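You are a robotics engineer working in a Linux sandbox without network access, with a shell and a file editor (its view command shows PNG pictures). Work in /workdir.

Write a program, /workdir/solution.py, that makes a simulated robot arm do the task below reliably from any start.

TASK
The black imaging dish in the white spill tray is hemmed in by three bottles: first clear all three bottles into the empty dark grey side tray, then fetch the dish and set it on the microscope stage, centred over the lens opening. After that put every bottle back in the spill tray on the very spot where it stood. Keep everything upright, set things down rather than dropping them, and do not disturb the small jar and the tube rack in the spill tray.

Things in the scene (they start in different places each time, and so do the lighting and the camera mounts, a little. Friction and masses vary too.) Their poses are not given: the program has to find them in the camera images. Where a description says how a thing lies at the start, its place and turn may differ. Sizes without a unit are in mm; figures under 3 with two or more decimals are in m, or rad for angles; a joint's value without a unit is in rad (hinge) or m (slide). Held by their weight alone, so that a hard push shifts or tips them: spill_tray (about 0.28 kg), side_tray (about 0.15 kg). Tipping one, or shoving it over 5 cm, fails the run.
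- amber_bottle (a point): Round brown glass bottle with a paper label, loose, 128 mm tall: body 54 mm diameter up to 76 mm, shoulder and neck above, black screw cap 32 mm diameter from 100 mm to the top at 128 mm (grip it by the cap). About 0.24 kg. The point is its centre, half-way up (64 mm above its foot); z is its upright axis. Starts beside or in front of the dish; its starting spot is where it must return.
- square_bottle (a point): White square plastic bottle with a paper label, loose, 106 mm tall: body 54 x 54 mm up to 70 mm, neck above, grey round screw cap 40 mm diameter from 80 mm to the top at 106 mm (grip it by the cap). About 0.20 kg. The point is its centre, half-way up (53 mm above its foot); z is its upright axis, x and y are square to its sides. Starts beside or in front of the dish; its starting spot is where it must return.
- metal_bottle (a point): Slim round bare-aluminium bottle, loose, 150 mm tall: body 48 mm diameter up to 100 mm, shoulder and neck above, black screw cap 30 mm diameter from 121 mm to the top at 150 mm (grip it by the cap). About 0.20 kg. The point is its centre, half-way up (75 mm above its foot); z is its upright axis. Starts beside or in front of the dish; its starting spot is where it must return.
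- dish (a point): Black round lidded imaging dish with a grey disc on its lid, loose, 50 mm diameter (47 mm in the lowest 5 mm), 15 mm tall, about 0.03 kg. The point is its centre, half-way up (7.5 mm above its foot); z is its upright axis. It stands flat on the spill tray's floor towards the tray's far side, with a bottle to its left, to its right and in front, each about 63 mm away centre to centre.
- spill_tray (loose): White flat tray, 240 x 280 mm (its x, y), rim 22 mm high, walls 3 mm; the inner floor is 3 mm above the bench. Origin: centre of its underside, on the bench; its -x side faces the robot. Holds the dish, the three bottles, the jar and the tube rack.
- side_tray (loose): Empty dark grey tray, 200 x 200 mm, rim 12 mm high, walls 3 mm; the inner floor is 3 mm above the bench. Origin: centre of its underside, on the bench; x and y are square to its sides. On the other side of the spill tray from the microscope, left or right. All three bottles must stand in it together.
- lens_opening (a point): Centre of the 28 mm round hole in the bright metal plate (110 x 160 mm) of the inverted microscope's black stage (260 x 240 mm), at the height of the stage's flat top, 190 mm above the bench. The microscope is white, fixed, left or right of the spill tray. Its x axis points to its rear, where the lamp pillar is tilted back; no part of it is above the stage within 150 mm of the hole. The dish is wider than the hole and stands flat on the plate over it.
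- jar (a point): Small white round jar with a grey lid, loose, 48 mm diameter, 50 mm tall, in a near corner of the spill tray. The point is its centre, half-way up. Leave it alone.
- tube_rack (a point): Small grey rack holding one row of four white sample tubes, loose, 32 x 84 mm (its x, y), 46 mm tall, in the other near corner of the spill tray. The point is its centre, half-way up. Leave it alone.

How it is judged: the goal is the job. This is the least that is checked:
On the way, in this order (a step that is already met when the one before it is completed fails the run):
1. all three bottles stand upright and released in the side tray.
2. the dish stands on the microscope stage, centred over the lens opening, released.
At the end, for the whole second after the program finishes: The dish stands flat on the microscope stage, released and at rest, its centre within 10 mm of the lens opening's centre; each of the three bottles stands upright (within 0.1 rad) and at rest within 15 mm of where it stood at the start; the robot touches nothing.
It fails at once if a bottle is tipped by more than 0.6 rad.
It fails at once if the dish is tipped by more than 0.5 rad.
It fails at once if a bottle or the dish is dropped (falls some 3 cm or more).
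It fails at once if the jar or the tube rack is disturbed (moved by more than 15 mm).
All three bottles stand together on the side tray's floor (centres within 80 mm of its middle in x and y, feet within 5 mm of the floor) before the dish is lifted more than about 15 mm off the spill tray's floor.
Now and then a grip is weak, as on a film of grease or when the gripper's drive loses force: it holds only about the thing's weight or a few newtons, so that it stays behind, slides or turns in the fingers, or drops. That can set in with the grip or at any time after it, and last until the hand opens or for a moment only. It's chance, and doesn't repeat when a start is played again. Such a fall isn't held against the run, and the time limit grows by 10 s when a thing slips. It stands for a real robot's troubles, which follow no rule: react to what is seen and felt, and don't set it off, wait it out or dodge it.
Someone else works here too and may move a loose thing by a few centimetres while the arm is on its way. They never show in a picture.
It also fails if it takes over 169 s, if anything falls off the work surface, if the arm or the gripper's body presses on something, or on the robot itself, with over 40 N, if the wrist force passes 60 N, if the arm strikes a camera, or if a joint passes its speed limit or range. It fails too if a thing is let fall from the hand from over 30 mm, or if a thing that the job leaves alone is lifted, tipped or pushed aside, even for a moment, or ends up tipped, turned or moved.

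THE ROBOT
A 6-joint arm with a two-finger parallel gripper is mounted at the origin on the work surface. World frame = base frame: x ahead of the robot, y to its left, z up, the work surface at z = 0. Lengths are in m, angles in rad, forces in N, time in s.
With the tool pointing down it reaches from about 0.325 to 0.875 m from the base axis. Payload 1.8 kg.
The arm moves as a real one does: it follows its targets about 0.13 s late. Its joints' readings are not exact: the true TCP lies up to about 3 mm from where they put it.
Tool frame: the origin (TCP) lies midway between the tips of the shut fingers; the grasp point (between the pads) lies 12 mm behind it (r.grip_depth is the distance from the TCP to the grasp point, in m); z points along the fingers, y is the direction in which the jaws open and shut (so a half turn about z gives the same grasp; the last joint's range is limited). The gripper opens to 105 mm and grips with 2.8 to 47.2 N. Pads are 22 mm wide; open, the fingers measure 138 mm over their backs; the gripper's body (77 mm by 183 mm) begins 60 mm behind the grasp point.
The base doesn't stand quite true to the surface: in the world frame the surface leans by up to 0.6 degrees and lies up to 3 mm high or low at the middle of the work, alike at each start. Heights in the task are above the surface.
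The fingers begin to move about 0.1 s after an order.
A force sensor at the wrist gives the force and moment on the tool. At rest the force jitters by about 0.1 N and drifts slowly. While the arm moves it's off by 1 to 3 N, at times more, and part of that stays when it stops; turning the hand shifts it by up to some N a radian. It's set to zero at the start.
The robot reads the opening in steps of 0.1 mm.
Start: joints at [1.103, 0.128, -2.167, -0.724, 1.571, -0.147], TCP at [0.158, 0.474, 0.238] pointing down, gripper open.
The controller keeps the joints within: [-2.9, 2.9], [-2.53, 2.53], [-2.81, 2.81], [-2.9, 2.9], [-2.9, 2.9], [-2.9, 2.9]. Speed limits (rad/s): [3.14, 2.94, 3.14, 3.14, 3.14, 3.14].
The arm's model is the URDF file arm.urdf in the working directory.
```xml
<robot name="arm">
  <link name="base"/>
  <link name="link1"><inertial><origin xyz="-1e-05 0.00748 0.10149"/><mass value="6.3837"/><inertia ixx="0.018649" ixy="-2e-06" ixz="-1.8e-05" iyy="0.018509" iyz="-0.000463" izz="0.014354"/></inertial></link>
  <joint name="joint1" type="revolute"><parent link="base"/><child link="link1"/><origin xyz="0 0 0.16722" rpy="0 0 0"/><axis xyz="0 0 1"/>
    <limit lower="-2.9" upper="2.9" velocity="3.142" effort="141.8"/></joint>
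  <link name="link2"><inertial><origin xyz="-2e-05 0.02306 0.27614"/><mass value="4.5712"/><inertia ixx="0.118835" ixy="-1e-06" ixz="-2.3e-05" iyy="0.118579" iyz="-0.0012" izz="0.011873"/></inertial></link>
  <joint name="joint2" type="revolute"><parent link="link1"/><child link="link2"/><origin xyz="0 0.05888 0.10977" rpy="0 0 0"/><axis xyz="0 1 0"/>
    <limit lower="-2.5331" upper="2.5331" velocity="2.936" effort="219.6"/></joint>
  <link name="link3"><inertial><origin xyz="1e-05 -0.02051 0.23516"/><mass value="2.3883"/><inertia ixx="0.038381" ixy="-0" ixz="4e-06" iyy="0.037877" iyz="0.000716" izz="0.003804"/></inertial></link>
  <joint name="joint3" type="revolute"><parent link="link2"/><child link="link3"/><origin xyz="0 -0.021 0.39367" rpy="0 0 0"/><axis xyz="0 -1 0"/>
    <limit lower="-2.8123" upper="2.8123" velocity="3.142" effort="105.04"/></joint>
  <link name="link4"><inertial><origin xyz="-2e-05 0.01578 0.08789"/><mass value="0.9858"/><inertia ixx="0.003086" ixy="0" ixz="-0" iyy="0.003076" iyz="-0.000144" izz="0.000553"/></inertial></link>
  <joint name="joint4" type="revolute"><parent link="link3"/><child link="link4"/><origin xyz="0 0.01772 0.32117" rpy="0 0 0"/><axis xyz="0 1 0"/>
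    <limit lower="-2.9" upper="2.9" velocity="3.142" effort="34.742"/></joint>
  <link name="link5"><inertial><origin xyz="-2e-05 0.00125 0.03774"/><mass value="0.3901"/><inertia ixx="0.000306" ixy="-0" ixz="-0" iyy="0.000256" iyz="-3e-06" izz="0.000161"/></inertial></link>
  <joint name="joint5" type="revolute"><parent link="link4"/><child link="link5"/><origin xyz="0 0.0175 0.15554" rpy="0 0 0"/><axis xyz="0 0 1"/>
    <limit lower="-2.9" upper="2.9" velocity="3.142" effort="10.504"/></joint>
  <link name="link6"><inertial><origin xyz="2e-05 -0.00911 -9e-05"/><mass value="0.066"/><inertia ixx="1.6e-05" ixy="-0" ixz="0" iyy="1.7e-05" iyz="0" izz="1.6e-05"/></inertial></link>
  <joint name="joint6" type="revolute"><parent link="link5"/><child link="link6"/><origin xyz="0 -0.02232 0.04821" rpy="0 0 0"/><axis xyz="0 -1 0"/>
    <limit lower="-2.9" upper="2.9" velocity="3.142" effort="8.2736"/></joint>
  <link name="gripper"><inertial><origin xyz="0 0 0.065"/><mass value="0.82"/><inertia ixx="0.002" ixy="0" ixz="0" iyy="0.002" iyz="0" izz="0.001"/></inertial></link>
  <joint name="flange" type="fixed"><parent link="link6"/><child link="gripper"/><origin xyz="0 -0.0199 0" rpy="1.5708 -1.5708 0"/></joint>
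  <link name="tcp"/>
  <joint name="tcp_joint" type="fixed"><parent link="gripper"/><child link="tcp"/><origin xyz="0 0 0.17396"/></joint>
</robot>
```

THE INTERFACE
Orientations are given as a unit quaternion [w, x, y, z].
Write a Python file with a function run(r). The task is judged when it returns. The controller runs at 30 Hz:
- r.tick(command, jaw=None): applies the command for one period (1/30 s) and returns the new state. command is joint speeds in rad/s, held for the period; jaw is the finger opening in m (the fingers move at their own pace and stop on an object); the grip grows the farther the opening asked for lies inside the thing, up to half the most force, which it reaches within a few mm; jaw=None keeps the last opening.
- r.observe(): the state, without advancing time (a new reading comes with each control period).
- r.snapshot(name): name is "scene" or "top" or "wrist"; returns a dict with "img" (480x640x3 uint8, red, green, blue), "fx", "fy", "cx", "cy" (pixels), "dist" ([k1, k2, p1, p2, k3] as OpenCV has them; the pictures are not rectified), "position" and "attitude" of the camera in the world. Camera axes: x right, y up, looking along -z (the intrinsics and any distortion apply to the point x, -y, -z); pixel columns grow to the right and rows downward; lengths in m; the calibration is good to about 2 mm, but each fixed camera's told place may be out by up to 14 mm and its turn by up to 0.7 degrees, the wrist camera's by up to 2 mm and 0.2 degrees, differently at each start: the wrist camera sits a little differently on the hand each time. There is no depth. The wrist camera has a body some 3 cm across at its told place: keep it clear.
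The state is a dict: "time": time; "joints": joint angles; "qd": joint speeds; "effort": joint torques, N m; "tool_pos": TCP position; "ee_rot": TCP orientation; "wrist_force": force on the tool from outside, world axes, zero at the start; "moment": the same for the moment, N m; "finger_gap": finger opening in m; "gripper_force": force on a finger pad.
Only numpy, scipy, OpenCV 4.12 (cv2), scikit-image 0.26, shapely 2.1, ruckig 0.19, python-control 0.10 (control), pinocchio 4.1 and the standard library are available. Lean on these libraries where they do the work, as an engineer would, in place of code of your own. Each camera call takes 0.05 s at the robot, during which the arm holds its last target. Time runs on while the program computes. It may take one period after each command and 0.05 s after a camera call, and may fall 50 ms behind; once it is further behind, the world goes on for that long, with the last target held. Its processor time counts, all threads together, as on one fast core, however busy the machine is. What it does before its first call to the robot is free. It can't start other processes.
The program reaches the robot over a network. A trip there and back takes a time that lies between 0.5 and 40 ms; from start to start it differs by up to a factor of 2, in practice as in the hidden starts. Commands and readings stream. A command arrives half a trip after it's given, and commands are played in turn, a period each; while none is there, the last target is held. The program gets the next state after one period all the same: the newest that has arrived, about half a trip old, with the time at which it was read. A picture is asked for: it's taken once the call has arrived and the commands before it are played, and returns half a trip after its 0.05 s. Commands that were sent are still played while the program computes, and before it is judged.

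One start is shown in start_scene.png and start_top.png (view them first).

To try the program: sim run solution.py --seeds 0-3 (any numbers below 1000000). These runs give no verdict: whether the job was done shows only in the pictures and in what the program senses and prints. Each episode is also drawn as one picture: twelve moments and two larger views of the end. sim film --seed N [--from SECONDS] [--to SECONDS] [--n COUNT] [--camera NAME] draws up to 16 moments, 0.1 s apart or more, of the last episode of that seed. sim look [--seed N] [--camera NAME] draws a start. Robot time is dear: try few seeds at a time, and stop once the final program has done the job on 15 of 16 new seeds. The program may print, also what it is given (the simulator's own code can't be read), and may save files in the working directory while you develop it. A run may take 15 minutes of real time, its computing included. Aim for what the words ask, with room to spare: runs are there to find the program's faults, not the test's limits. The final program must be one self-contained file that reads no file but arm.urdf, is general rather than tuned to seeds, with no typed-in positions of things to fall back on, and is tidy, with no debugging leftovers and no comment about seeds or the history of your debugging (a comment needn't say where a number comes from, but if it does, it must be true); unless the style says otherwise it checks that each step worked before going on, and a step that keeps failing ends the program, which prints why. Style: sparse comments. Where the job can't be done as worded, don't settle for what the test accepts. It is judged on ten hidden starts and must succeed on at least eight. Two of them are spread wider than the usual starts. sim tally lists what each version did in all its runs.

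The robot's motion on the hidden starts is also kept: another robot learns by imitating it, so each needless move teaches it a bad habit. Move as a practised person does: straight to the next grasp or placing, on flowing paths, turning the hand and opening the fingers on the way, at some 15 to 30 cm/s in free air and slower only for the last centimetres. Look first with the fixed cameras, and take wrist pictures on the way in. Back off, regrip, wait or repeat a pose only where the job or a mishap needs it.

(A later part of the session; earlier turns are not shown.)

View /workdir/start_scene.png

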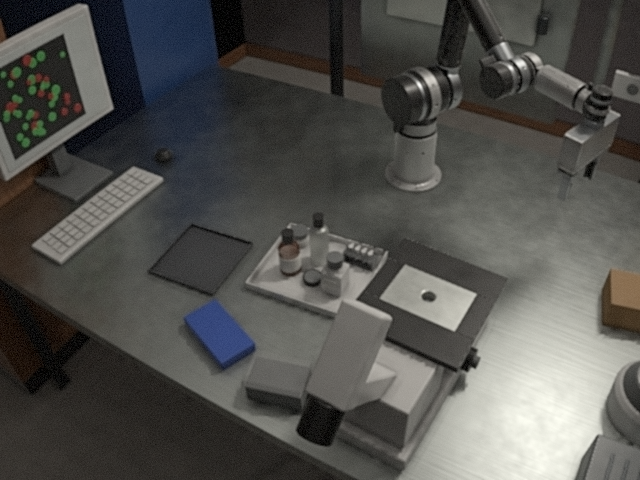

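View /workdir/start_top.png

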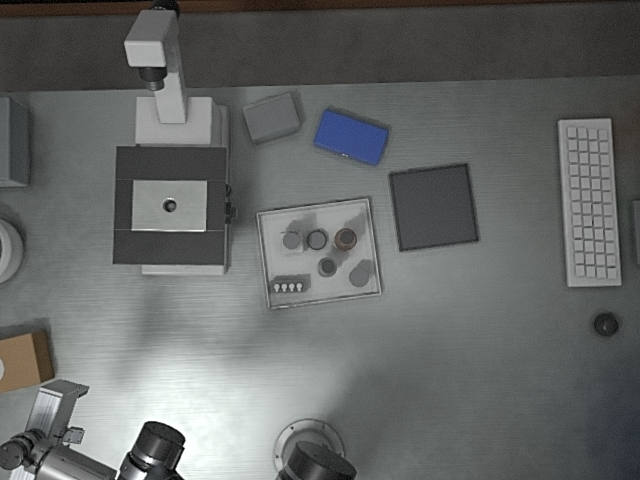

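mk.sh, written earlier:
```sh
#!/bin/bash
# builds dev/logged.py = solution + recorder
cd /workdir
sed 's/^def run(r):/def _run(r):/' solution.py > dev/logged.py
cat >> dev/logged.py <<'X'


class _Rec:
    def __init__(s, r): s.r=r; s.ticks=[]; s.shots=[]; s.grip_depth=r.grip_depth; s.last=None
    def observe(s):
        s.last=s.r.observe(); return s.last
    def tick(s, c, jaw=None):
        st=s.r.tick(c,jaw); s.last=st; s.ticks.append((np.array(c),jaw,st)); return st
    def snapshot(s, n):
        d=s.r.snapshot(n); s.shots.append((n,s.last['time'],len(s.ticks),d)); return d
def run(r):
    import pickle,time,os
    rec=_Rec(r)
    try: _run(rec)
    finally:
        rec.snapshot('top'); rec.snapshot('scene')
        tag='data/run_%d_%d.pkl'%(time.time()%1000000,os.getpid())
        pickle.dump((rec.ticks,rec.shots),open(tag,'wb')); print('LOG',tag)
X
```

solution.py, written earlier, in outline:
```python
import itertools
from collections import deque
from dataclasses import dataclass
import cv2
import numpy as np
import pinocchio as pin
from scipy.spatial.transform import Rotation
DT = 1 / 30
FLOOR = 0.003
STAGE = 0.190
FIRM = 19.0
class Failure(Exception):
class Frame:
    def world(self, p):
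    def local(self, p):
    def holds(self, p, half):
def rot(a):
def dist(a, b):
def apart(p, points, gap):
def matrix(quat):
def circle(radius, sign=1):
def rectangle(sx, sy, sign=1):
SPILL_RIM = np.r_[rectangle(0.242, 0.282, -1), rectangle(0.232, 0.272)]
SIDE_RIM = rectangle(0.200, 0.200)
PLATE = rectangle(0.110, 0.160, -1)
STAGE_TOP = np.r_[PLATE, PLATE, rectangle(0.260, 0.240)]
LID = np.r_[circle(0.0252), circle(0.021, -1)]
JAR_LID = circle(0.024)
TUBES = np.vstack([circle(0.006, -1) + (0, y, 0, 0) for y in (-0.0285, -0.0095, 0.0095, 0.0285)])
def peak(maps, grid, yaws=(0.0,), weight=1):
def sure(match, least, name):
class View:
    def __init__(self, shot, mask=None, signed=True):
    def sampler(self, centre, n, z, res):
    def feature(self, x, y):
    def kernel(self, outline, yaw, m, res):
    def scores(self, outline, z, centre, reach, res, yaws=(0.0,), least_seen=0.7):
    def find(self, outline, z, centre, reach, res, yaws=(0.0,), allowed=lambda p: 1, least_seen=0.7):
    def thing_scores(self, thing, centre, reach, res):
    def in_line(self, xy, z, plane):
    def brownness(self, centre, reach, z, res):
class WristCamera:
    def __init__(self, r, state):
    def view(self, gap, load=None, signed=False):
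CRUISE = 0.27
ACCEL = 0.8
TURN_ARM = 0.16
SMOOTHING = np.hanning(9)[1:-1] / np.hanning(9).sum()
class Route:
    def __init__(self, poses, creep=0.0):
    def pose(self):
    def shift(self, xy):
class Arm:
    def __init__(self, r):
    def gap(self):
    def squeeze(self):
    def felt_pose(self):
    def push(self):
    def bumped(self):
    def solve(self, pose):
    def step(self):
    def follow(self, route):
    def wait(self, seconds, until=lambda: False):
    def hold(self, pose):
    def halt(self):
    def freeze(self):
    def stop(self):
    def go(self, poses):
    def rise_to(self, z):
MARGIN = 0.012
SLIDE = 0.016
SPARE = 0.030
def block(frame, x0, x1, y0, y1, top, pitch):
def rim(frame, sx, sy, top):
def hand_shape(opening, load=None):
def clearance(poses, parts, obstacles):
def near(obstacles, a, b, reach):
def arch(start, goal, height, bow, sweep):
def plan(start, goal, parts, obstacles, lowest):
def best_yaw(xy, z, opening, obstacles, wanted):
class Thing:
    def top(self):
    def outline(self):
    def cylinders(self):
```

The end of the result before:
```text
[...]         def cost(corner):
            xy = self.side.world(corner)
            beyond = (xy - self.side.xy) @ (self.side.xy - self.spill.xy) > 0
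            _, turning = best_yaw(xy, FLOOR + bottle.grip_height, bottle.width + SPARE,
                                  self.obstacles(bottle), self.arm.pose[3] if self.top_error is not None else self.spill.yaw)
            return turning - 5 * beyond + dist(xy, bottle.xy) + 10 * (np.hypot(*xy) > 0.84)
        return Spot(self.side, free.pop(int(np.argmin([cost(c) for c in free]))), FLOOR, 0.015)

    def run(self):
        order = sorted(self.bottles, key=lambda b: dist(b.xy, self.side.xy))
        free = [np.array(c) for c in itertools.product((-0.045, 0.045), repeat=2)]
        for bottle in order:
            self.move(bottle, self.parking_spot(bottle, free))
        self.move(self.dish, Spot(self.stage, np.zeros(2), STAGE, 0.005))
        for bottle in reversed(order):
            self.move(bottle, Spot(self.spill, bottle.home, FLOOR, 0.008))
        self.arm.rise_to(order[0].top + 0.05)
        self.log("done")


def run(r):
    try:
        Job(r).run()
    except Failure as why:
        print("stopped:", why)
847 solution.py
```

```bash
cd /workdir && python -c "import solution" && grep -n -i -E "dev|debug|seed|todo|print" solution.py; wc -l solution.py; cat dev/mk.sh; ls
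```

```bash
cd /workdir && sed -n 1,430p solution.py
```

```bash
cd /workdir && sed -n 430,850p solution.py
```

```text
505:        print("%5.1f s  %s" % (self.arm.state["time"], text))
847:        print("stopped:", why)
847 solution.py
#!/bin/bash
# builds dev/logged.py = solution + recorder
cd /workdir
sed 's/^def run(r):/def _run(r):/' solution.py > dev/logged.py
cat >> dev/logged.py <<'X'


class _Rec:
    def __init__(s, r): s.r=r; s.ticks=[]; s.shots=[]; s.grip_depth=r.grip_depth; s.last=None
    def observe(s):
        s.last=s.r.observe(); return s.last
    def tick(s, c, jaw=None):
        st=s.r.tick(c,jaw); s.last=st; s.ticks.append((np.array(c),jaw,st)); return st
    def snapshot(s, n):
        d=s.r.snapshot(n); s.shots.append((n,s.last['time'],len(s.ticks),d)); return d
_J=[];_init=Job.__init__
def _i(self,r):
    _J.append(self);_init(self,r)
Job.__init__=_i
def _audit(rec):
    import copy
    j=_J[0];a=j.arm;a.rise_to(0.24);a.go([a.pose,np.r_[0.33,0.6*j.side.xy[1],0.26,a.pose[3]]]);a.wait(0.2)
    v0=View([d for n,t,k,d in rec.shots if n=='top'][0]);v1=View(rec.snapshot('top'))
    for t in j.things:t.level=FLOOR
    j.survey(v0.shot);o=[]
    for n,ol,z,xy,yaw in [(t.name[:5],t.outline,t.top,t.xy,0) for t in j.bottles]+[('jar',circle(.024),.053,j.jar.xy,0),('rack',TUBES,.049,j.rack.xy,j.rack.yaw),('tray',SPILL_RIM,.022,j.spill.xy,j.spill.yaw)]:
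        p,q=(v.find(ol,z,xy,.02,.001,(yaw,)) for v in(v0,v1));o.append('%s %.1f(%.1f)'%(n,1000*dist(p.xy,q.xy),q.score))
    q=v1.find(LID,STAGE+.015,j.stage.xy,.02,.001);o.append('dish %.1f(%.1f)'%(1000*dist(q.xy,j.stage.xy),q.score))
    print('AUDIT mm',' '.join(o))
def run(r):
    import pickle,time,os
    rec=_Rec(r)
    try: _run(rec);_audit(rec)
    finally:
        try: pass
        except BaseException: pass
        tag='data/run_%d_%d.pkl'%(time.time()%1000000,os.getpid())
        pickle.dump((rec.ticks,rec.shots),open(tag,'wb')); print('LOG',tag)
X
arm.urdf
data
dev
looks
o.txt
o0.txt
o1.txt
o2.txt
o3.txt
pics
solution.py
start_scene.png
start_top.png
```

```text
"""Clear three bottles, set the dish over the microscope's lens, put the bottles back."""
import itertools
from collections import deque
from dataclasses import dataclass

import cv2
import numpy as np
import pinocchio as pin
from scipy.spatial.transform import Rotation

cv2.setNumThreads(1)

DT = 1 / 30
FLOOR = 0.003
STAGE = 0.190
FIRM = 19.0


class Failure(Exception):
    pass


@dataclass
class Frame:
    xy: np.ndarray
    yaw: float = 0.0
    score: float = 0.0

    def world(self, p):
        return self.xy + p @ rot(self.yaw).T

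    def local(self, p):
        return (p - self.xy) @ rot(self.yaw)

    def holds(self, p, half):
        return (abs(self.local(p)) < half).all(-1)


def rot(a):
    return np.array([[np.cos(a), -np.sin(a)], [np.sin(a), np.cos(a)]])


def dist(a, b):
    return float(np.hypot(a[0] - b[0], a[1] - b[1]))


def apart(p, points, gap):
    return np.all([np.linalg.norm(p - q, axis=-1) > gap for q in points], 0)


def matrix(quat):
    return Rotation.from_quat(quat, scalar_first=True).as_matrix()


# ---------------------------------------------------------------- vision
# An outline is rows of (x, y, nx, ny), the normal pointing to the brighter side.

def circle(radius, sign=1):
    a = np.linspace(0, 2 * np.pi, 120, endpoint=False)
    n = np.c_[np.cos(a), np.sin(a)]
    return np.c_[radius * n, sign * n]


def rectangle(sx, sy, sign=1):
    t = np.linspace(-0.48, 0.48, 100)[:, None]
    sides = []
    for n in np.array([[1.0, 0], [0, 1], [-1, 0], [0, -1]]):
        points = (n / 2 + t * n[::-1]) * (sx, sy)
        sides.append(np.c_[points, np.tile(sign * n, (len(t), 1))])
    return np.vstack(sides)


SPILL_RIM = np.r_[rectangle(0.242, 0.282, -1), rectangle(0.232, 0.272)]
SIDE_RIM = rectangle(0.200, 0.200)
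PLATE = rectangle(0.110, 0.160, -1)
STAGE_TOP = np.r_[PLATE, PLATE, rectangle(0.260, 0.240)]
LID = np.r_[circle(0.0252), circle(0.021, -1)]
JAR_LID = circle(0.024)
TUBES = np.vstack([circle(0.006, -1) + (0, y, 0, 0) for y in (-0.0285, -0.0095, 0.0095, 0.0285)])


def peak(maps, grid, yaws=(0.0,), weight=1):
    at = np.unravel_index(np.argmax(maps * weight), maps.shape)
    fine = np.zeros(3)
    for axis in range(3):
        if 0 < at[axis] < maps.shape[axis] - 1:
            a, b, c = (maps[at[:axis] + (at[axis] + d,) + at[axis + 1:]] for d in (-1, 0, 1))
            fine[axis] = np.clip((c - a) / max(2 * (2 * b - a - c), 1e-6), -0.5, 0.5)
    yaw = np.interp(at[0] + fine[0], np.arange(len(yaws)), yaws)
    return Frame(grid[at[1:]] + (grid[1, 1] - grid[0, 0]) * fine[1:], float(yaw), float(maps[at]))


def sure(match, least, name):
    if match.score < least:
        raise Failure("cannot find the " + name)
    return match


class View:
    """One picture, read as plan views of level planes."""

    def __init__(self, shot, mask=None, signed=True):
        self.shot = shot
        self.signed = signed
        self.origin = np.array(shot["position"])
        self.axes = matrix(shot["attitude"]) * (1, -1, -1)
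        self.k = np.array([[shot["fx"], 0, shot["cx"]], [0, shot["fy"], shot["cy"]], [0, 0, 1]])
        self.grey = cv2.cvtColor(shot["img"], cv2.COLOR_RGB2GRAY).astype(np.float32)
        self.mask = mask

    def sampler(self, centre, n, z, res):
        """Pixel places of a grid of 2n + 1 cells at height z; rows run along x and columns along y."""
        corner = np.r_[centre - n * res, z] - self.origin
        to_ray = self.axes.T @ np.c_[(0, res, 0), (res, 0, 0), corner]
        size = (int(2 * n[1] + 1), int(2 * n[0] + 1))
        return cv2.initUndistortRectifyMap(self.k, np.asarray(self.shot["dist"]), np.eye(3),
                                           np.linalg.inv(to_ray), size, cv2.CV_32FC1)

    def feature(self, x, y):
        """Edge directions; unsigned ones have their angle doubled, so that either side may be brighter."""
        return np.stack([x, y] if self.signed else [x * x - y * y, 2 * x * y], -1)

    def kernel(self, outline, yaw, m, res):
        p = outline[:, :2] @ rot(yaw).T / res + m
        weights = self.feature(*(rot(yaw) @ outline[:, 2:].T)) / len(outline)
        k = np.zeros((2 * m + 1, 2 * m + 1, 2), np.float32)
        for step in itertools.product((0, 1), repeat=2):
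            cell = np.floor(p).astype(int) + step
            np.add.at(k, tuple(cell.T), weights * np.prod(1 - abs(p - cell), 1)[:, None])
        return k

    def scores(self, outline, z, centre, reach, res, yaws=(0.0,), least_seen=0.7):
        """How well an outline at height z fits, up to 1, by turn and place; and those places."""
        m = int(np.hypot(*outline[:, :2].T).max() / res) + 2
        n = np.ceil(np.broadcast_to(reach, 2) / res).astype(int)
        u, v = self.sampler(centre, n + m, z, res)
        plan = cv2.remap(self.grey, u, v, cv2.INTER_LINEAR, borderMode=cv2.BORDER_REPLICATE)
        g = np.log(cv2.GaussianBlur(plan, (0, 0), 0.6) + 15)
        gx, gy = cv2.Sobel(g, -1, 0, 1, scale=1 / 8), cv2.Sobel(g, -1, 1, 0, scale=1 / 8)
        soft = np.sqrt(gx * gx + gy * gy + 0.022 ** 2)
        edges = self.feature(gx / soft, gy / soft)
        kernels = [self.kernel(outline, yaw, m, res) for yaw in yaws]
        share = 1
        if self.mask is not None:
            seen = cv2.remap(self.mask, u, v, cv2.INTER_NEAREST)
            edges *= seen[..., None]
            ink = np.linalg.norm(kernels[len(yaws) // 2], axis=2)
            share = np.maximum(cv2.matchTemplate(seen, ink, cv2.TM_CCORR), least_seen)
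        maps = np.array([cv2.matchTemplate(edges, k, cv2.TM_CCORR) for k in kernels]) / share
        return maps, centre + res * np.stack(np.mgrid[-n[0]:n[0] + 1, -n[1]:n[1] + 1], -1)

    def find(self, outline, z, centre, reach, res, yaws=(0.0,), allowed=lambda p: 1, least_seen=0.7):
        maps, grid = self.scores(outline, z, centre, reach, res, yaws, least_seen)
        return peak(maps, grid, yaws, allowed(grid))

    def thing_scores(self, thing, centre, reach, res):
        """Scores for a thing's top together with the lower edges that face the camera."""
        layers = [(thing.outline, thing.height, 4)]
        if thing.cap_foot:
            cap = thing.outline
            facing = cap[:, 2:] @ (self.origin[:2] - centre) / max(dist(self.origin, centre), 1e-6)
            layers = [(np.r_[cap, cap[facing < 0]], thing.height, 4),
                      (cap[abs(facing) < 0.25], (thing.height + thing.cap_foot) / 2, 1),
                      (cap[facing > -0.1], thing.cap_foot, 1)]
            if thing.round:
                layers.append((circle(thing.radius)[facing > -0.5], thing.shoulder, 1))
        total = 0
        for outline, height, weight in layers:
            maps, grid = self.scores(outline, thing.level + height, centre, reach, res)
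            total = total + weight * maps
        return total / sum(layer[2] for layer in layers), grid

    def in_line(self, xy, z, plane):
        """Where a point seems to lie if taken to be at the plane's height."""
        o = self.origin
        return o[:2] + (xy - o[:2]) * (o[2] - plane) / (o[2] - z)

    def brownness(self, centre, reach, z, res):
        """Map of how much redder than their surroundings bottle-sized patches are, from 0 to 1."""
        u, v = self.sampler(centre, np.full(2, int(np.ceil(reach / res))), z, res)
        plan = cv2.remap(self.shot["img"], u, v, cv2.INTER_LINEAR).astype(np.float32) + 10
        red = cv2.blur(np.log(plan[..., 0] / plan[..., 1]), (int(0.05 / res) | 1,) * 2)
        red -= np.median(red)
        return np.clip(red / max(red.max(), 0.01), 0, 1)


class WristCamera:
    """Takes pictures with the hand and its load masked out."""

    def __init__(self, r, state):
        self.r = r
        view, tool = View(r.snapshot("wrist")), matrix(state["ee_rot"])
        self.origin = tool.T @ (view.origin - state["tool_pos"])
        self.to_pixel = view.k @ view.axes.T @ tool

    def view(self, gap, load=None, signed=False):
        g = gap / 2
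        boxes = [((-0.013, 0.013), (g - 0.002, g + 0.010), (0.002, -0.045)),
                 ((-0.013, 0.013), (g + 0.004, g + 0.019), (-0.020, -0.070)),
                 ((-0.010, 0.007), (g + 0.012, g + 0.060), (-0.060, -0.070)),
                 ((-0.060, 0.005), (0, 0.110), (-0.071, -0.075))]
        solids = [np.array(list(itertools.product(*b))) * (1, side, 1) for b in boxes for side in (-1, 1)]
        if load:
            rings = ((load.radius, 0), (load.radius, load.shoulder), (load.width / 2, load.height))
            solids.append(np.vstack([np.c_[circle(radius + 0.003)[::10, :2], np.full(12, load.grip_height - h)]
                                     for radius, h in rings]))
        mask = np.pad(np.ones((474, 634), np.float32), 3)
        for solid in solids:
            p = (solid - self.origin) @ self.to_pixel.T
            cv2.fillConvexPoly(mask, cv2.convexHull((p[:, :2] / p[:, 2:]).astype(np.int32)), 0)
        return View(self.r.snapshot("wrist"), mask, signed)


# ---------------------------------------------------------------- motion
# A pose is (x, y, z, yaw) of the TCP, the tool pointing down.

CRUISE = 0.27
ACCEL = 0.8
TURN_ARM = 0.16
SMOOTHING = np.hanning(9)[1:-1] / np.hanning(9).sum()


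class Route:
    """A path that slows towards its goal. With a load it starts gently, and creeps on down to feel for the surface."""

    def __init__(self, poses, creep=0.0):
        poses = np.vstack([poses, poses[-1] - (0, 0, creep, 0)])
        along = np.r_[0, np.cumsum(np.linalg.norm(np.diff(poses, axis=0) * (1, 1, 1, TURN_ARM), axis=1))]
        self.s = np.linspace(0, along[-1] + 1e-6, max(int(along[-1] / 0.003), 3))
        self.poses = np.array([np.interp(self.s, along, c) for c in poses.T]).T
        self.goal = self.s[-1] - creep
        self.at = 0.0
        tangent = np.gradient(self.poses[:, :3], self.s, axis=0)
        bend = np.linalg.norm(np.gradient(tangent, self.s, axis=0), axis=1)
        left = np.maximum(self.goal - self.s, 0)
        taper = 0.03 + 2.1 * left
        if creep:
            taper = np.minimum(0.03 + 3.5 * self.s, np.interp(left, (0, 0.02, 0.11), (0.015, 0.045, CRUISE)))
        v = np.minimum(np.clip(np.sqrt(ACCEL / (bend + 1e-6)), 0.08, CRUISE), taper)
        braking = np.minimum.accumulate((v * v + 2 * ACCEL * self.s)[::-1])[::-1]
        self.speed = np.sqrt(braking - 2 * ACCEL * self.s)

    def pose(self):
        return np.array([np.interp(self.at, self.s, c) for c in self.poses.T])

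    def shift(self, xy):
        """Ease the rest of the route sideways."""
        span = max(0.5 * (self.goal - self.at), 0.005)
        self.poses[:, :2] += np.outer(np.clip((self.s - self.at) / span, 0, 1), xy)


class Arm:
    def __init__(self, r):
        self.model = pin.buildModelFromUrdf("arm.urdf")
        self.data = self.model.createData()
        self.tcp = self.model.getFrameId("tcp")
        self.r = r
        self.state = r.observe()
        self.q = np.array(self.state["joints"])
        self.jaw = None
        self.forces = deque(maxlen=12)
        self.pose = np.zeros(4)
        self.halt()

    @property
    def gap(self):
        return self.state["finger_gap"]

    @property
    def squeeze(self):
        return self.state["gripper_force"]

    def felt_pose(self):
        x_axis = matrix(self.state["ee_rot"])[:2, 0] @ rot(self.pose[3])
        return np.r_[self.state["tool_pos"], self.pose[3] + np.arctan2(x_axis[1], x_axis[0])]

    def push(self):
        """Fresh force on the hand, free of the sensor's slow errors."""
        f = np.array(self.forces)
        return f[-1] - np.median(f[:7], axis=0)

    def bumped(self):
        x, y, up = self.push()
        return np.linalg.norm([x, y, max(up, 0)]) > 8

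    def solve(self, pose):
        c, s = np.cos(pose[3]), np.sin(pose[3])
        want = np.array([[c, s, 0], [s, -c, 0], [0, 0, -1]])
        q = self.q.copy()
        for _ in range(3):
            pin.framesForwardKinematics(self.model, self.data, q)
            now = self.data.oMf[self.tcp]
            error = np.r_[pose[:3] - now.translation, pin.log3(want @ now.rotation.T)]
            j = pin.computeFrameJacobian(self.model, self.data, q, self.tcp, pin.LOCAL_WORLD_ALIGNED)
            q += j.T @ np.linalg.solve(j @ j.T + 1e-5 * np.eye(6), error)
        return np.clip(q, self.model.lowerPositionLimit + 0.05, self.model.upperPositionLimit - 0.05)

    def step(self):
        self.recent.append(self.pose)
        qd = (self.solve(SMOOTHING @ np.array(self.recent)) - self.q) / DT
        qd /= max(1.0, np.max(abs(qd) / (0.6 * self.model.velocityLimit)))
        self.q += qd * DT
        self.state = self.r.tick(qd, self.jaw)
        self.forces.append(np.array(self.state["wrist_force"]))

    def follow(self, route):
        """Move along a route, yielding the distance left to its goal after each period."""
        self.forces.clear()
        while route.at < route.s[-1]:
            self.speed = min(self.speed + ACCEL * DT, np.interp(route.at, route.s, route.speed))
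            route.at += self.speed * DT
            self.pose = route.pose()
            self.step()
            yield route.goal - route.at
        for _ in range(len(SMOOTHING)):
            self.speed = 0.0
            self.step()
            yield route.goal - route.at

    def wait(self, seconds, until=lambda: False):
        self.speed = 0.0
        for _ in range(round(seconds / DT)):
            self.step()
            if until():
                return

    def hold(self, pose):
        self.pose = pose
        self.speed = 0.0
        self.recent = deque([pose] * len(SMOOTHING), maxlen=len(SMOOTHING))

    def halt(self):
        """Stay where the hand is, dropping the lead that the targets have on it."""
        self.hold(self.felt_pose())

    def freeze(self):
        """Stay at the last target sent."""
        self.hold(SMOOTHING @ np.array(self.recent))

    def stop(self):
        """Halt if the hand is slow; if not, let it run out smoothly."""
        if np.linalg.norm((self.recent[len(SMOOTHING) // 2] - self.felt_pose())[:3]) < 0.022:
            self.halt()
        self.speed = 0.0

    def go(self, poses):
        for _ in self.follow(Route(np.array(poses))):
            pass

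    def rise_to(self, z):
        if z > self.pose[2]:
            self.go([self.pose, np.r_[self.pose[:2], z, self.pose[3]]])


# ---------------------------------------------------------------- planning
# An obstacle is an upright cylinder (x, y, radius, top).

MARGIN = 0.012
SLIDE = 0.016
SPARE = 0.030


def block(frame, x0, x1, y0, y1, top, pitch):
    xs, ys = (np.linspace(a + 0.4 * pitch, b - 0.4 * pitch, int((b - a) / pitch) + 1) for a, b in ((x0, x1), (y0, y1)))
    xy = frame.world(np.array(list(itertools.product(xs, ys))))
    return np.c_[xy, np.full(len(xy), 0.55 * pitch), np.full(len(xy), top)]


def rim(frame, sx, sy, top):
    xy = frame.world(rectangle(sx, sy)[2::5, :2])
    return np.c_[xy, np.full(len(xy), 0.004), np.full(len(xy), top)]


def hand_shape(opening, load=None):
    """Body, camera, fingers and load as (x, y, half x, half y, rounding, underside) in the hand's frame."""
    parts = [(0, 0, 0.039, 0.092, 0, 0.071), (0.065, 0, 0.030, 0.025, 0, 0.130)]
    parts += [(0, side * (opening / 2 + 0.008), 0.013, 0.009, 0, 0) for side in (-1, 1)]
    if load:
        # The second copy keeps a load clear that has slid down in the fingers.
        parts += [(0, 0, 0, 0, load.radius, -load.grip_height - drop) for drop in (0, SLIDE)]
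    return np.array(parts, float)


def clearance(poses, parts, obstacles):
    """Gaps between the hand and the obstacles, by pose, part and obstacle."""
    poses, parts, (ox, oy, radius, top) = np.float32(poses), np.float32(parts), np.float32(obstacles).T
    dx, dy = ox - poses[:, :1], oy - poses[:, 1:2]
    c, s = np.cos(poses[:, 3:]), np.sin(poses[:, 3:])
    x, y, over = c * dx + s * dy, c * dy - s * dx, poses[:, 2:3] - top
    gaps = []
    for px, py, hx, hy, rounding, under in parts:
        ex, ey = np.maximum(abs(x - px) - hx, 0), np.maximum(abs(y - py) - hy, 0)
        gaps.append(np.maximum(np.sqrt(ex * ex + ey * ey) - rounding - radius, over + under))
    return np.stack(gaps, 1)


def near(obstacles, a, b, reach):
    way = b[:2] - a[:2]
    t = np.clip((obstacles[:, :2] - a[:2]) @ way / (way @ way + 1e-9), 0, 1)
    return obstacles[np.linalg.norm(obstacles[:, :2] - a[:2] - np.outer(t, way), axis=1) < reach]


def arch(start, goal, height, bow, sweep):
    """Straight up, over at a height with rounded corners and a sideways bow, and straight down."""
    span = max(dist(start, goal), 1e-6)
    rises = height - np.array([start[2], goal[2]])
    runs = sweep * rises / span
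    runs /= max(runs.sum() / 0.95, 1)
    t = np.linspace(0, 1, 13)[:, None]
    ends = []
    for rise, run in zip(rises, runs):
        knee = height - rise + max(min(0.028, 0.55 * rise), (1 - 2 * sweep) * rise)
        corner = (1 - t) ** 2 * (0, knee) + 2 * t * (1 - t) * (0, height) + t ** 2 * (run, height)
        ends.append(np.vstack([(0, height - rise), corner]))
    level = np.linspace((runs[0], height), (1 - runs[1], height), int(span / 0.015) + 3)[1:-1]
    u, z = np.vstack([ends[0], level, (ends[1] * (-1, 1) + (1, 0))[::-1]]).T
    way = goal[:2] - start[:2]
    xy = start[:2] + np.outer(u, way) + np.outer(4 * u * (1 - u) * bow, rot(np.pi / 2) @ way / span)
    return np.c_[xy, z, start[3] + (goal[3] - start[3]) * u * u * (3 - 2 * u)]


def plan(start, goal, parts, obstacles, lowest):
    """The lowest, straightest arch that keeps the margin, or the gap it has at its ends if that is less."""
    obstacles = near(obstacles, start, goal, 0.22)
    need = np.minimum(MARGIN, clearance([start, goal], parts, obstacles).min(0) - 0.001)
    inner = min(0.33, np.hypot(*start[:2]), np.hypot(*goal[:2])) - 0.002
    lowest = max(lowest, start[2], goal[2])
    options = itertools.product((0, 0.012, 0.03, 0.045, 0.07, 0.11, 0.16, 0.22),
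                                (0, 0.03, -0.03, 0.08, -0.08), (2.0, 1.0, 0.5, 0.25, 0.12))
    for extra, bow, sweep in sorted(options, key=lambda o: 2 * o[0] + abs(o[1]) + 0.012 / o[2]):
```

```text
    for extra, bow, sweep in sorted(options, key=lambda o: 2 * o[0] + abs(o[1]) + 0.012 / o[2]):
        poses = arch(start, goal, lowest + extra, bow, sweep)
        if np.hypot(*poses[:, :2].T).min() > inner and (clearance(poses, parts, obstacles) >= need).all():
            return poses
    raise Failure("no clear path to (%.3f, %.3f)" % tuple(goal[:2]))


def best_yaw(xy, z, opening, obstacles, wanted):
    """The hand's turn nearest the wanted one, and not far from ahead, that leaves it room; and its cost."""
    yaws = wanted + np.linspace(-np.pi, np.pi, 73)
    yaws = yaws[abs(yaws - np.arctan2(xy[1], xy[0])) < 2.1]
    poses = np.c_[np.tile(np.r_[xy, z], (len(yaws), 1)), yaws]
    gaps = clearance(poses, hand_shape(opening), near(obstacles, xy, xy, 0.16)).min(2, initial=1)
    cost = abs(yaws - wanted) + 0.6 * abs(yaws) + 200 * np.maximum(0.016 - gaps, 0).sum(1)
    return yaws[cost.argmin()], cost.min()


# ---------------------------------------------------------------- the job

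@dataclass(eq=False)
class Thing:
    name: str
    height: float
    width: float
    grip_height: float
    radius: float
    shoulder: float
    cap_foot: float = 0.0
    round: bool = True
    xy: np.ndarray = None
    level: float = FLOOR
    home: np.ndarray = None

    @property
    def top(self):
        return self.level + self.height

    @property
    def outline(self):
        return circle(0.49 * self.width) if self.cap_foot else LID

    def cylinders(self):
        neck = self.cap_foot or self.height
        return [(*self.xy, self.width / 2, self.top),
                (*self.xy, self.radius, self.level + (self.shoulder + neck) / 2)]


@dataclass
class Spot:
    """Where a thing is to stand: a place in a frame that is looked for again on the way in."""
    frame: Frame
    offset: np.ndarray
    level: float
    tolerance: float

    @property
    def xy(self):
        return self.frame.world(self.offset)


class Job:
    def __init__(self, r):
        self.amber = Thing("amber bottle", 0.128, 0.032, 0.104, 0.027, 0.076, 0.100)
        self.square = Thing("square bottle", 0.106, 0.040, 0.083, 0.037, 0.070, 0.080, round=False)
        self.metal = Thing("metal bottle", 0.150, 0.030, 0.126, 0.024, 0.100, 0.121)
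        self.dish = Thing("dish", 0.015, 0.050, 0.004, 0.025, 0.015)
        self.bottles = [self.amber, self.square, self.metal]
        self.things = self.bottles + [self.dish]
        self.r = r
        self.arm = Arm(r)
        self.camera = WristCamera(r, self.arm.state)
        self.top_error = None
        self.survey(r.snapshot("top"))

    def log(self, text):
        print("%5.1f s  %s" % (self.arm.state["time"], text))

    # ---- seeing

    def survey(self, shot):
        """Find everything in the overhead picture."""
        view, dish = View(shot), self.dish
        turns = np.arange(-0.96, 0.97, 0.04)

        def refine(outline, z, rough):
            return view.find(outline, z, rough.xy, 0.024, 0.0015, rough.yaw + np.linspace(-0.05, 0.05, 5))

        rough = view.find(STAGE_TOP, STAGE, (0.5, 0), (0.3, 0.75), 0.007, turns[::2])
        self.stage = sure(refine(STAGE_TOP, STAGE, rough), 0.5, "microscope")
        rough = View(shot, signed=False).find(SPILL_RIM, 0.022, (0.56, 0), (0.24, 0.28), 0.0035, turns,
                                              allowed=lambda p: ~self.stage.holds(p, (0.6, 0.23)))
        sure(rough, 0.4, "spill tray")
        # The rim is so thin that the error in the camera's told height matters.
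        self.spill = max((refine(SPILL_RIM, 0.022 + dz, rough) for dz in (-0.014, 0, 0.014)), key=lambda f: f.score)
        beyond = self.spill.xy[1] + 0.45 * np.sign(self.spill.xy[1] - self.stage.xy[1])
        rough = view.find(SIDE_RIM, 0.012, (0.5, beyond), (0.3, 0.27), 0.007, turns[::2])
        self.side = sure(refine(SIDE_RIM, 0.012, rough), 0.5, "side tray")

        corners = self.spill.world(np.array([(-0.078, -0.088), (-0.078, 0.088)]))
        racks = [view.find(TUBES, 0.049, c, 0.03, 0.0015, self.spill.yaw + np.linspace(-0.2, 0.2, 5)) for c in corners]
        k = int(racks[1].score > racks[0].score)
        self.rack = sure(racks[k], 0.4, "tube rack")
        across = self.rack.xy + corners[1 - k] - corners[k]
        self.jar = sure(view.find(JAR_LID, 0.053, across, 0.016, 0.0015), 0.2, "jar")
        middle = Frame(self.spill.world(np.array([0.05, 0])), self.spill.yaw)
        m = view.find(LID, dish.top, middle.xy, 0.06, 0.0015, allowed=lambda p: middle.holds(p, (0.042, 0.038)))
        dish.xy = sure(m, 0.4, dish.name).xy
        self.find_bottles(view)

    def find_bottles(self, view):
        """Share the places left, right and in front of the dish out among the bottles, for the best fit."""
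        centre, reach, res = self.dish.xy, 0.135, 0.0015
        brown = view.brownness(centre, reach, 0.09, res)
        fits = []
        for bottle in self.bottles:
            maps, grid = view.thing_scores(bottle, centre, reach, res)
            maps = maps + 0.25 * brown * (1 if bottle is self.amber else -1)
            x, y = np.moveaxis((grid - centre) @ rot(self.spill.yaw), -1, 0)
            free = (apart(grid, [centre, self.jar.xy], 0.046) & ~apart(grid, [centre], reach)
                    & self.spill.holds(grid, (0.1, 0.12)) & ~self.rack.holds(grid, (0.036, 0.062)))
            bearing = np.degrees(np.arctan2(y, -x))
            fits.append([peak(maps, grid, weight=free & (bearing >= a) & (bearing < b))
                         for a, b in ((37, 145), (-37, 37), (-145, -37))])
        choices = ([row[k] for row, k in zip(fits, order)] for order in itertools.permutations(range(3)))
        # The square bottle's outline fits the others' bodies too, so it has no say.
        best = max(choices, key=lambda found: sum(f.score for b, f in zip(self.bottles, found) if b.round))
        for bottle, fit in zip(self.bottles, best):
            bottle.xy = sure(fit, 0.25, bottle.name).xy
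            if fit.score > 0.7:
                bottle.home = self.spill.local(bottle.xy)

    def register(self, view):
        """Take out the overhead camera's mounting error: the shift at which the wrist camera sees the group."""
        maps = [view.thing_scores(t, t.xy, 0.045, 0.0015) for t in self.things]
        offsets = maps[0][1] - self.things[0].xy
        group = peak(sum(m for m, _ in maps), offsets)
        fits = [peak(m, offsets, weight=~apart(offsets, [group.xy], 0.005)) for m, _ in maps]
        shifts = [f.xy for f in fits if f.score > 0.4]
        if len(shifts) >= 2:
            self.top_error = np.median(shifts, axis=0)
            for frame in (self.stage, self.spill, self.side, self.jar, self.rack):
                frame.xy = frame.xy + self.top_error
            for thing, fit in zip(self.things, fits):
                thing.xy = thing.xy + (fit.xy if fit.score > 0.45 else self.top_error)
                if fit.score > 0.45:
                    thing.home = self.spill.local(thing.xy)
            jar = view.find(JAR_LID, 0.053, self.jar.xy, 0.02, 0.0015)
            if jar.score > 0.55:
                self.jar = jar

    def locate(self, view, thing, expected, reach=0.05):
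        """Look for a thing round the place where it is expected. Returns whether it was found."""
        maps, grid = view.thing_scores(thing, expected, reach, max(0.00125, reach / 70))
        lookalikes = [view.in_line(self.jar.xy, 0.053, thing.top)]
        lookalikes += [view.in_line(t.xy, t.level + h, thing.top) for t in self.things
                       if t is not thing for h in np.linspace(t.shoulder, t.height, 3)]
        as_expected = ~apart(grid, [expected], 0.006)
        m = peak(maps, grid, weight=np.where(as_expected, 1.18, apart(grid, lookalikes, 0.014)))
        elsewhere = 0.6 if thing is self.dish else 0.42 if reach < 0.1 else 0.53
        if m.score < (0.3 if dist(m.xy, expected) < 0.006 else elsewhere):
            return False
        thing.xy = view.find(thing.outline, thing.top, m.xy, 0.002, 0.001).xy
        return True

    def search(self, thing):
        """Back off upwards and find a thing that is not where it should be."""
        arm = self.arm
        arm.jaw = thing.width + SPARE
        clear = max(arm.pose[2], thing.top)
        for rise, reach in ((0.06, 0.09), (0.13, 0.18), (0.20, 0.27)):
            z = min(clear + rise, 0.40)
            if dist(arm.pose, thing.xy) > 0.04:
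                arm.go(plan(arm.pose, np.r_[thing.xy, z, arm.pose[3]], hand_shape(arm.jaw), self.obstacles(), z))
            arm.rise_to(z)
            arm.wait(0.3)
            view = self.camera.view(arm.gap)
            expected = thing.xy
            for level in (STAGE, FLOOR) if dist(expected, self.stage.xy) < 0.2 + reach else (FLOOR,):
                thing.level = level
                if arm.pose[2] > thing.top and self.locate(view, thing, expected, reach):
                    if self.stage.holds(thing.xy, (0.13, 0.12)) == (level == STAGE):
                        in_tray = self.spill.holds(thing.xy, (0.12, 0.14)) or self.side.holds(thing.xy, 0.1)
                        thing.level = level if in_tray or level == STAGE else 0.0
                        return
                    thing.xy = expected
        raise Failure("cannot find the %s standing anywhere" % thing.name)

    def track(self, frame, load):
        """Look for the side tray or the stage again past the load. Returns whether it was seen."""
        if frame is self.side:
            outline, z, reach, turn, signed = SIDE_RIM, 0.012, 0.06, 0.24, True
        else:
            outline, z, reach, turn, signed = STAGE_TOP, STAGE, 0.03, 0.0, False
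        view = self.camera.view(self.arm.gap, load, signed)
        yaws = frame.yaw + np.arange(-turn, turn + 0.01, 0.06)
        m = view.find(outline, z, frame.xy, reach, 0.004, yaws, least_seen=0.4)
        m = view.find(outline, z, m.xy, 0.006, 0.002, m.yaw + np.linspace(-0.03, 0.03, 3), least_seen=0.4)
        slack = 0 if frame is self.stage else 0.005 if m.score > 0.85 else 0.012
        if m.score > 0.5 and dist(m.xy, frame.xy) >= slack:
            self.update(frame, m, load)
        return m.score > 0.5

    def glance_at_side_tray(self, load):
        view = View(self.r.snapshot("top"))
        view.origin[:2] += self.top_error
        m = view.find(SIDE_RIM, 0.012, self.side.xy, 0.06, 0.004, self.side.yaw + np.linspace(-0.24, 0.24, 9))
        if m.score > 0.65 and dist(m.xy, self.side.xy) > 0.014:
            self.update(self.side, m, load)

    def update(self, frame, found, load):
        if frame is self.side and dist(found.xy, frame.xy) > 0.012:
            for thing in self.things:
                if thing is not load and frame.holds(thing.xy, 0.1):
                    thing.xy = found.world(frame.local(thing.xy))
        frame.xy, frame.yaw = found.xy, found.yaw

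    def obstacles(self, without=None):
        return np.vstack([[c for t in self.things if t is not without for c in t.cylinders()],
                          rim(self.spill, 0.237, 0.277, 0.022), rim(self.side, 0.197, 0.197, 0.012),
                          (*self.jar.xy, 0.026, 0.054), block(self.rack, -0.018, 0.018, -0.045, 0.045, 0.050, 0.02),
                          block(self.stage, -0.135, 0.135, -0.125, 0.125, STAGE, 0.04),
                          block(self.stage, -0.17, 0.30, -0.14, 0.14, 0.14, 0.05),
                          block(self.stage, 0.15, 0.33, -0.10, 0.10, 0.24, 0.05),
                          block(self.stage, 0.15, 0.40, -0.055, 0.055, 0.70, 0.05)])

    # ---- handling

    def reach_for(self, thing):
        """Bring the open fingers round a thing, looking at it on the way down. Returns whether they got there."""
        arm = self.arm
        opening = thing.width + SPARE
        expected = thing.xy
        leaving = [t.top for t in self.things if arm.pose[2] < t.top and dist(arm.pose, t.xy) < 0.03]
        lowest = max(leaving, default=0) + 0.026
        for _ in range(3):
            aim, z = thing.xy, thing.level + thing.grip_height
            wanted = arm.pose[3] if self.top_error is not None else self.spill.yaw
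            yaw, _ = best_yaw(aim, z, opening, self.obstacles(thing), wanted)
            lowest = max(lowest, thing.top + 0.05)
            route = Route(plan(arm.pose, np.r_[aim, z, yaw], hand_shape(opening), self.obstacles(), lowest))
            seen = False
            for left in arm.follow(route):
                if arm.state["tool_pos"][2] > max(leaving, default=0):
                    arm.jaw = opening
                if thing is self.dish and left < 0.007 and arm.push()[2] > 3:
                    arm.halt()
                    arm.rise_to(arm.pose[2] + 0.002)
                    return True
                if arm.bumped():
                    arm.stop()
                    self.log("bumped into something on the way to the " + thing.name)
                    return False
                if self.top_error is None and left < 0.17:
                    self.register(self.camera.view(arm.gap))
                    if self.top_error is None:
                        self.register_from_above()
                        expected = thing.xy
                        break
                    route.shift(thing.xy - aim)
                    aim = expected = thing.xy
                elif not seen and left < thing.top - z + 0.005:
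                    seen = self.locate(self.camera.view(arm.gap), thing, expected)
                    if not seen:
                        arm.freeze()
                        self.log("the %s is not in sight" % thing.name)
                        return False
                    if dist(thing.xy, aim) > 0.008:
                        arm.freeze()
                        self.log("the %s has been moved" % thing.name)
                        break
                    route.shift(thing.xy - aim)
            else:
                return True
            lowest = 0
        return False

    def register_from_above(self):
        arm = self.arm
        arm.go([arm.pose, np.r_[self.dish.xy - (0.04, 0), 0.27, self.spill.yaw]])
        self.register(self.camera.view(arm.gap))
        if self.top_error is None:
            raise Failure("the wrist camera does not see the bottles where the overhead camera does")

    def close_on(self, thing, spot):
        arm = self.arm
        arm.jaw = thing.width - 0.012
        arm.step()
        if spot.frame is self.side and dist(thing.xy, self.side.xy) > 0.25:
            self.glance_at_side_tray(thing)
        arm.wait(0.7, lambda: arm.squeeze > FIRM)
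        arm.wait(0.07)
        return abs(arm.gap - thing.width) < 0.003 and arm.squeeze > FIRM

    def open_from(self, thing, spot):
        arm = self.arm
        arm.jaw = thing.width + SPARE
        arm.wait(0.13)
        if spot.frame is self.side and self.side.holds(thing.xy, 0.12):
            self.track(self.side, thing)
        arm.wait(1.0, lambda: arm.gap > thing.width + 0.7 * SPARE)

    def carry(self, thing, spot):
        """Take a gripped thing to its spot and feel it down. Returns whether it is still in the fingers."""
        arm = self.arm
        start = arm.felt_pose()
        held_at = start[2] - thing.level
        ahead = (thing.xy - start[:2]) @ rot(start[3]) * (1, 0)
        source = Spot(Frame(thing.xy), np.zeros(2), thing.level, 0)
        lowest = max(start[2] + 0.05, spot.level + held_at + (0.05 if thing.cap_foot else 0.035))
        for _ in range(4):
            z = spot.level + held_at
            yaw, _ = best_yaw(spot.xy, z, thing.width + SPARE, self.obstacles(thing), arm.pose[3])
            aim = spot.xy
            goal = np.r_[aim - rot(yaw) @ ahead, z + 0.004, yaw]
            path = plan(arm.pose, goal, hand_shape(thing.width, thing), self.obstacles(thing), lowest)
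            route = Route(path, creep=0.004 if spot is source else 0.016)
            looks = [0.04, 0.012] if spot.frame is self.side else [0.03] if spot.frame is self.stage else []
            for left in arm.follow(route):
                here = arm.felt_pose()
                thing.xy = here[:2] + rot(here[3]) @ ahead
                landing = dist(here, goal) < 0.012 and left < 0.03
                if arm.gap < thing.width - 0.004:
                    arm.stop()
                    self.log("the %s slipped from the fingers" % thing.name)
                    return False
                if landing and arm.push()[2] > (3 if left < 0.012 else 4):
                    arm.halt()
                    if here[2] > z + 0.008:
                        arm.wait(0.1)
                        if arm.push()[2] < 1.5:
                            lowest = 0
                            break
                    felt = here[2] - held_at
                    thing.level = felt if abs(felt - spot.level) < 0.007 else spot.level
                    return True
                if arm.squeeze < FIRM and spot is not source and 3 * dist(here, start) < dist(start, goal):
                    arm.stop()
                    self.log("the grip on the %s has gone weak" % thing.name)
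                    spot, lowest = source, 0
                    break
                if arm.bumped():
                    arm.stop()
                    self.log("the %s bumped into something" % thing.name)
                    lowest = arm.pose[2] + 0.04
                    break
                if looks and left < looks[0]:
                    looks = [d for d in looks[1:] if d < left - 0.01]
                    if not self.track(spot.frame, thing):
                        arm.freeze()
                        self.log("poor view of where the %s goes" % thing.name)
                        arm.rise_to(arm.pose[2] + 0.05)
                        self.track(spot.frame, thing)
                        break
                    if dist(spot.xy, aim) > max(0.010, 0.5 * left):
                        arm.freeze()
                        self.log("the place for the %s has moved" % thing.name)
                        lowest = 0
                        break
                    route.shift(spot.xy - aim)
            else:
                if spot is not source:
                    self.log("felt no surface under the " + thing.name)
                thing.level = spot.level
                return True
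        raise Failure("cannot bring the %s to its place" % thing.name)

    def move(self, thing, spot):
        """Pick a thing up and stand it on its spot, until it is seen to stand there."""
        arm = self.arm
        for _ in range(5):
            if dist(arm.pose, thing.xy) > 0.004 or arm.pose[2] > thing.level + thing.grip_height + 0.005:
                if not self.reach_for(thing):
                    self.search(thing)
                    continue
            if thing.home is None:
                thing.home = self.spill.local(thing.xy)
            if not self.close_on(thing, spot):
                self.log("poor grip on the " + thing.name)
            elif not self.carry(thing, spot):
                self.search(thing)
                continue
            self.open_from(thing, spot)
            left_at = thing.xy
            if not self.locate(self.camera.view(arm.gap), thing, left_at, 0.025) or dist(thing.xy, left_at) > 0.005:
                self.log("the %s did not stay where it was let go" % thing.name)
                self.search(thing)
            if dist(thing.xy, spot.xy) < spot.tolerance:
                self.log("%s placed, %.1f mm off" % (thing.name, 1000 * dist(thing.xy, spot.xy)))
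                return
        raise Failure("the %s will not go to its place" % thing.name)

    def parking_spot(self, bottle, free):
        """A corner of the side tray: the far ones first, so that no bottle has to pass over another."""
        def cost(corner):
            xy = self.side.world(corner)
            beyond = (xy - self.side.xy) @ (self.side.xy - self.spill.xy) > 0
            _, turning = best_yaw(xy, FLOOR + bottle.grip_height, bottle.width + SPARE,
                                  self.obstacles(bottle), self.arm.pose[3] if self.top_error is not None else self.spill.yaw)
            return turning - 5 * beyond + dist(xy, bottle.xy) + 10 * (np.hypot(*xy) > 0.84)
        return Spot(self.side, free.pop(int(np.argmin([cost(c) for c in free]))), FLOOR, 0.015)

    def run(self):
        order = sorted(self.bottles, key=lambda b: dist(b.xy, self.side.xy))
        free = [np.array(c) for c in itertools.product((-0.045, 0.045), repeat=2)]
        for bottle in order:
            self.move(bottle, self.parking_spot(bottle, free))
        self.move(self.dish, Spot(self.stage, np.zeros(2), STAGE, 0.005))
        for bottle in reversed(order):
            self.move(bottle, Spot(self.spill, bottle.home, FLOOR, 0.008))
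        self.arm.rise_to(order[0].top + 0.05)
        self.log("done")


def run(r):
    try:
        Job(r).run()
    except Failure as why:
        print("stopped:", why)
```

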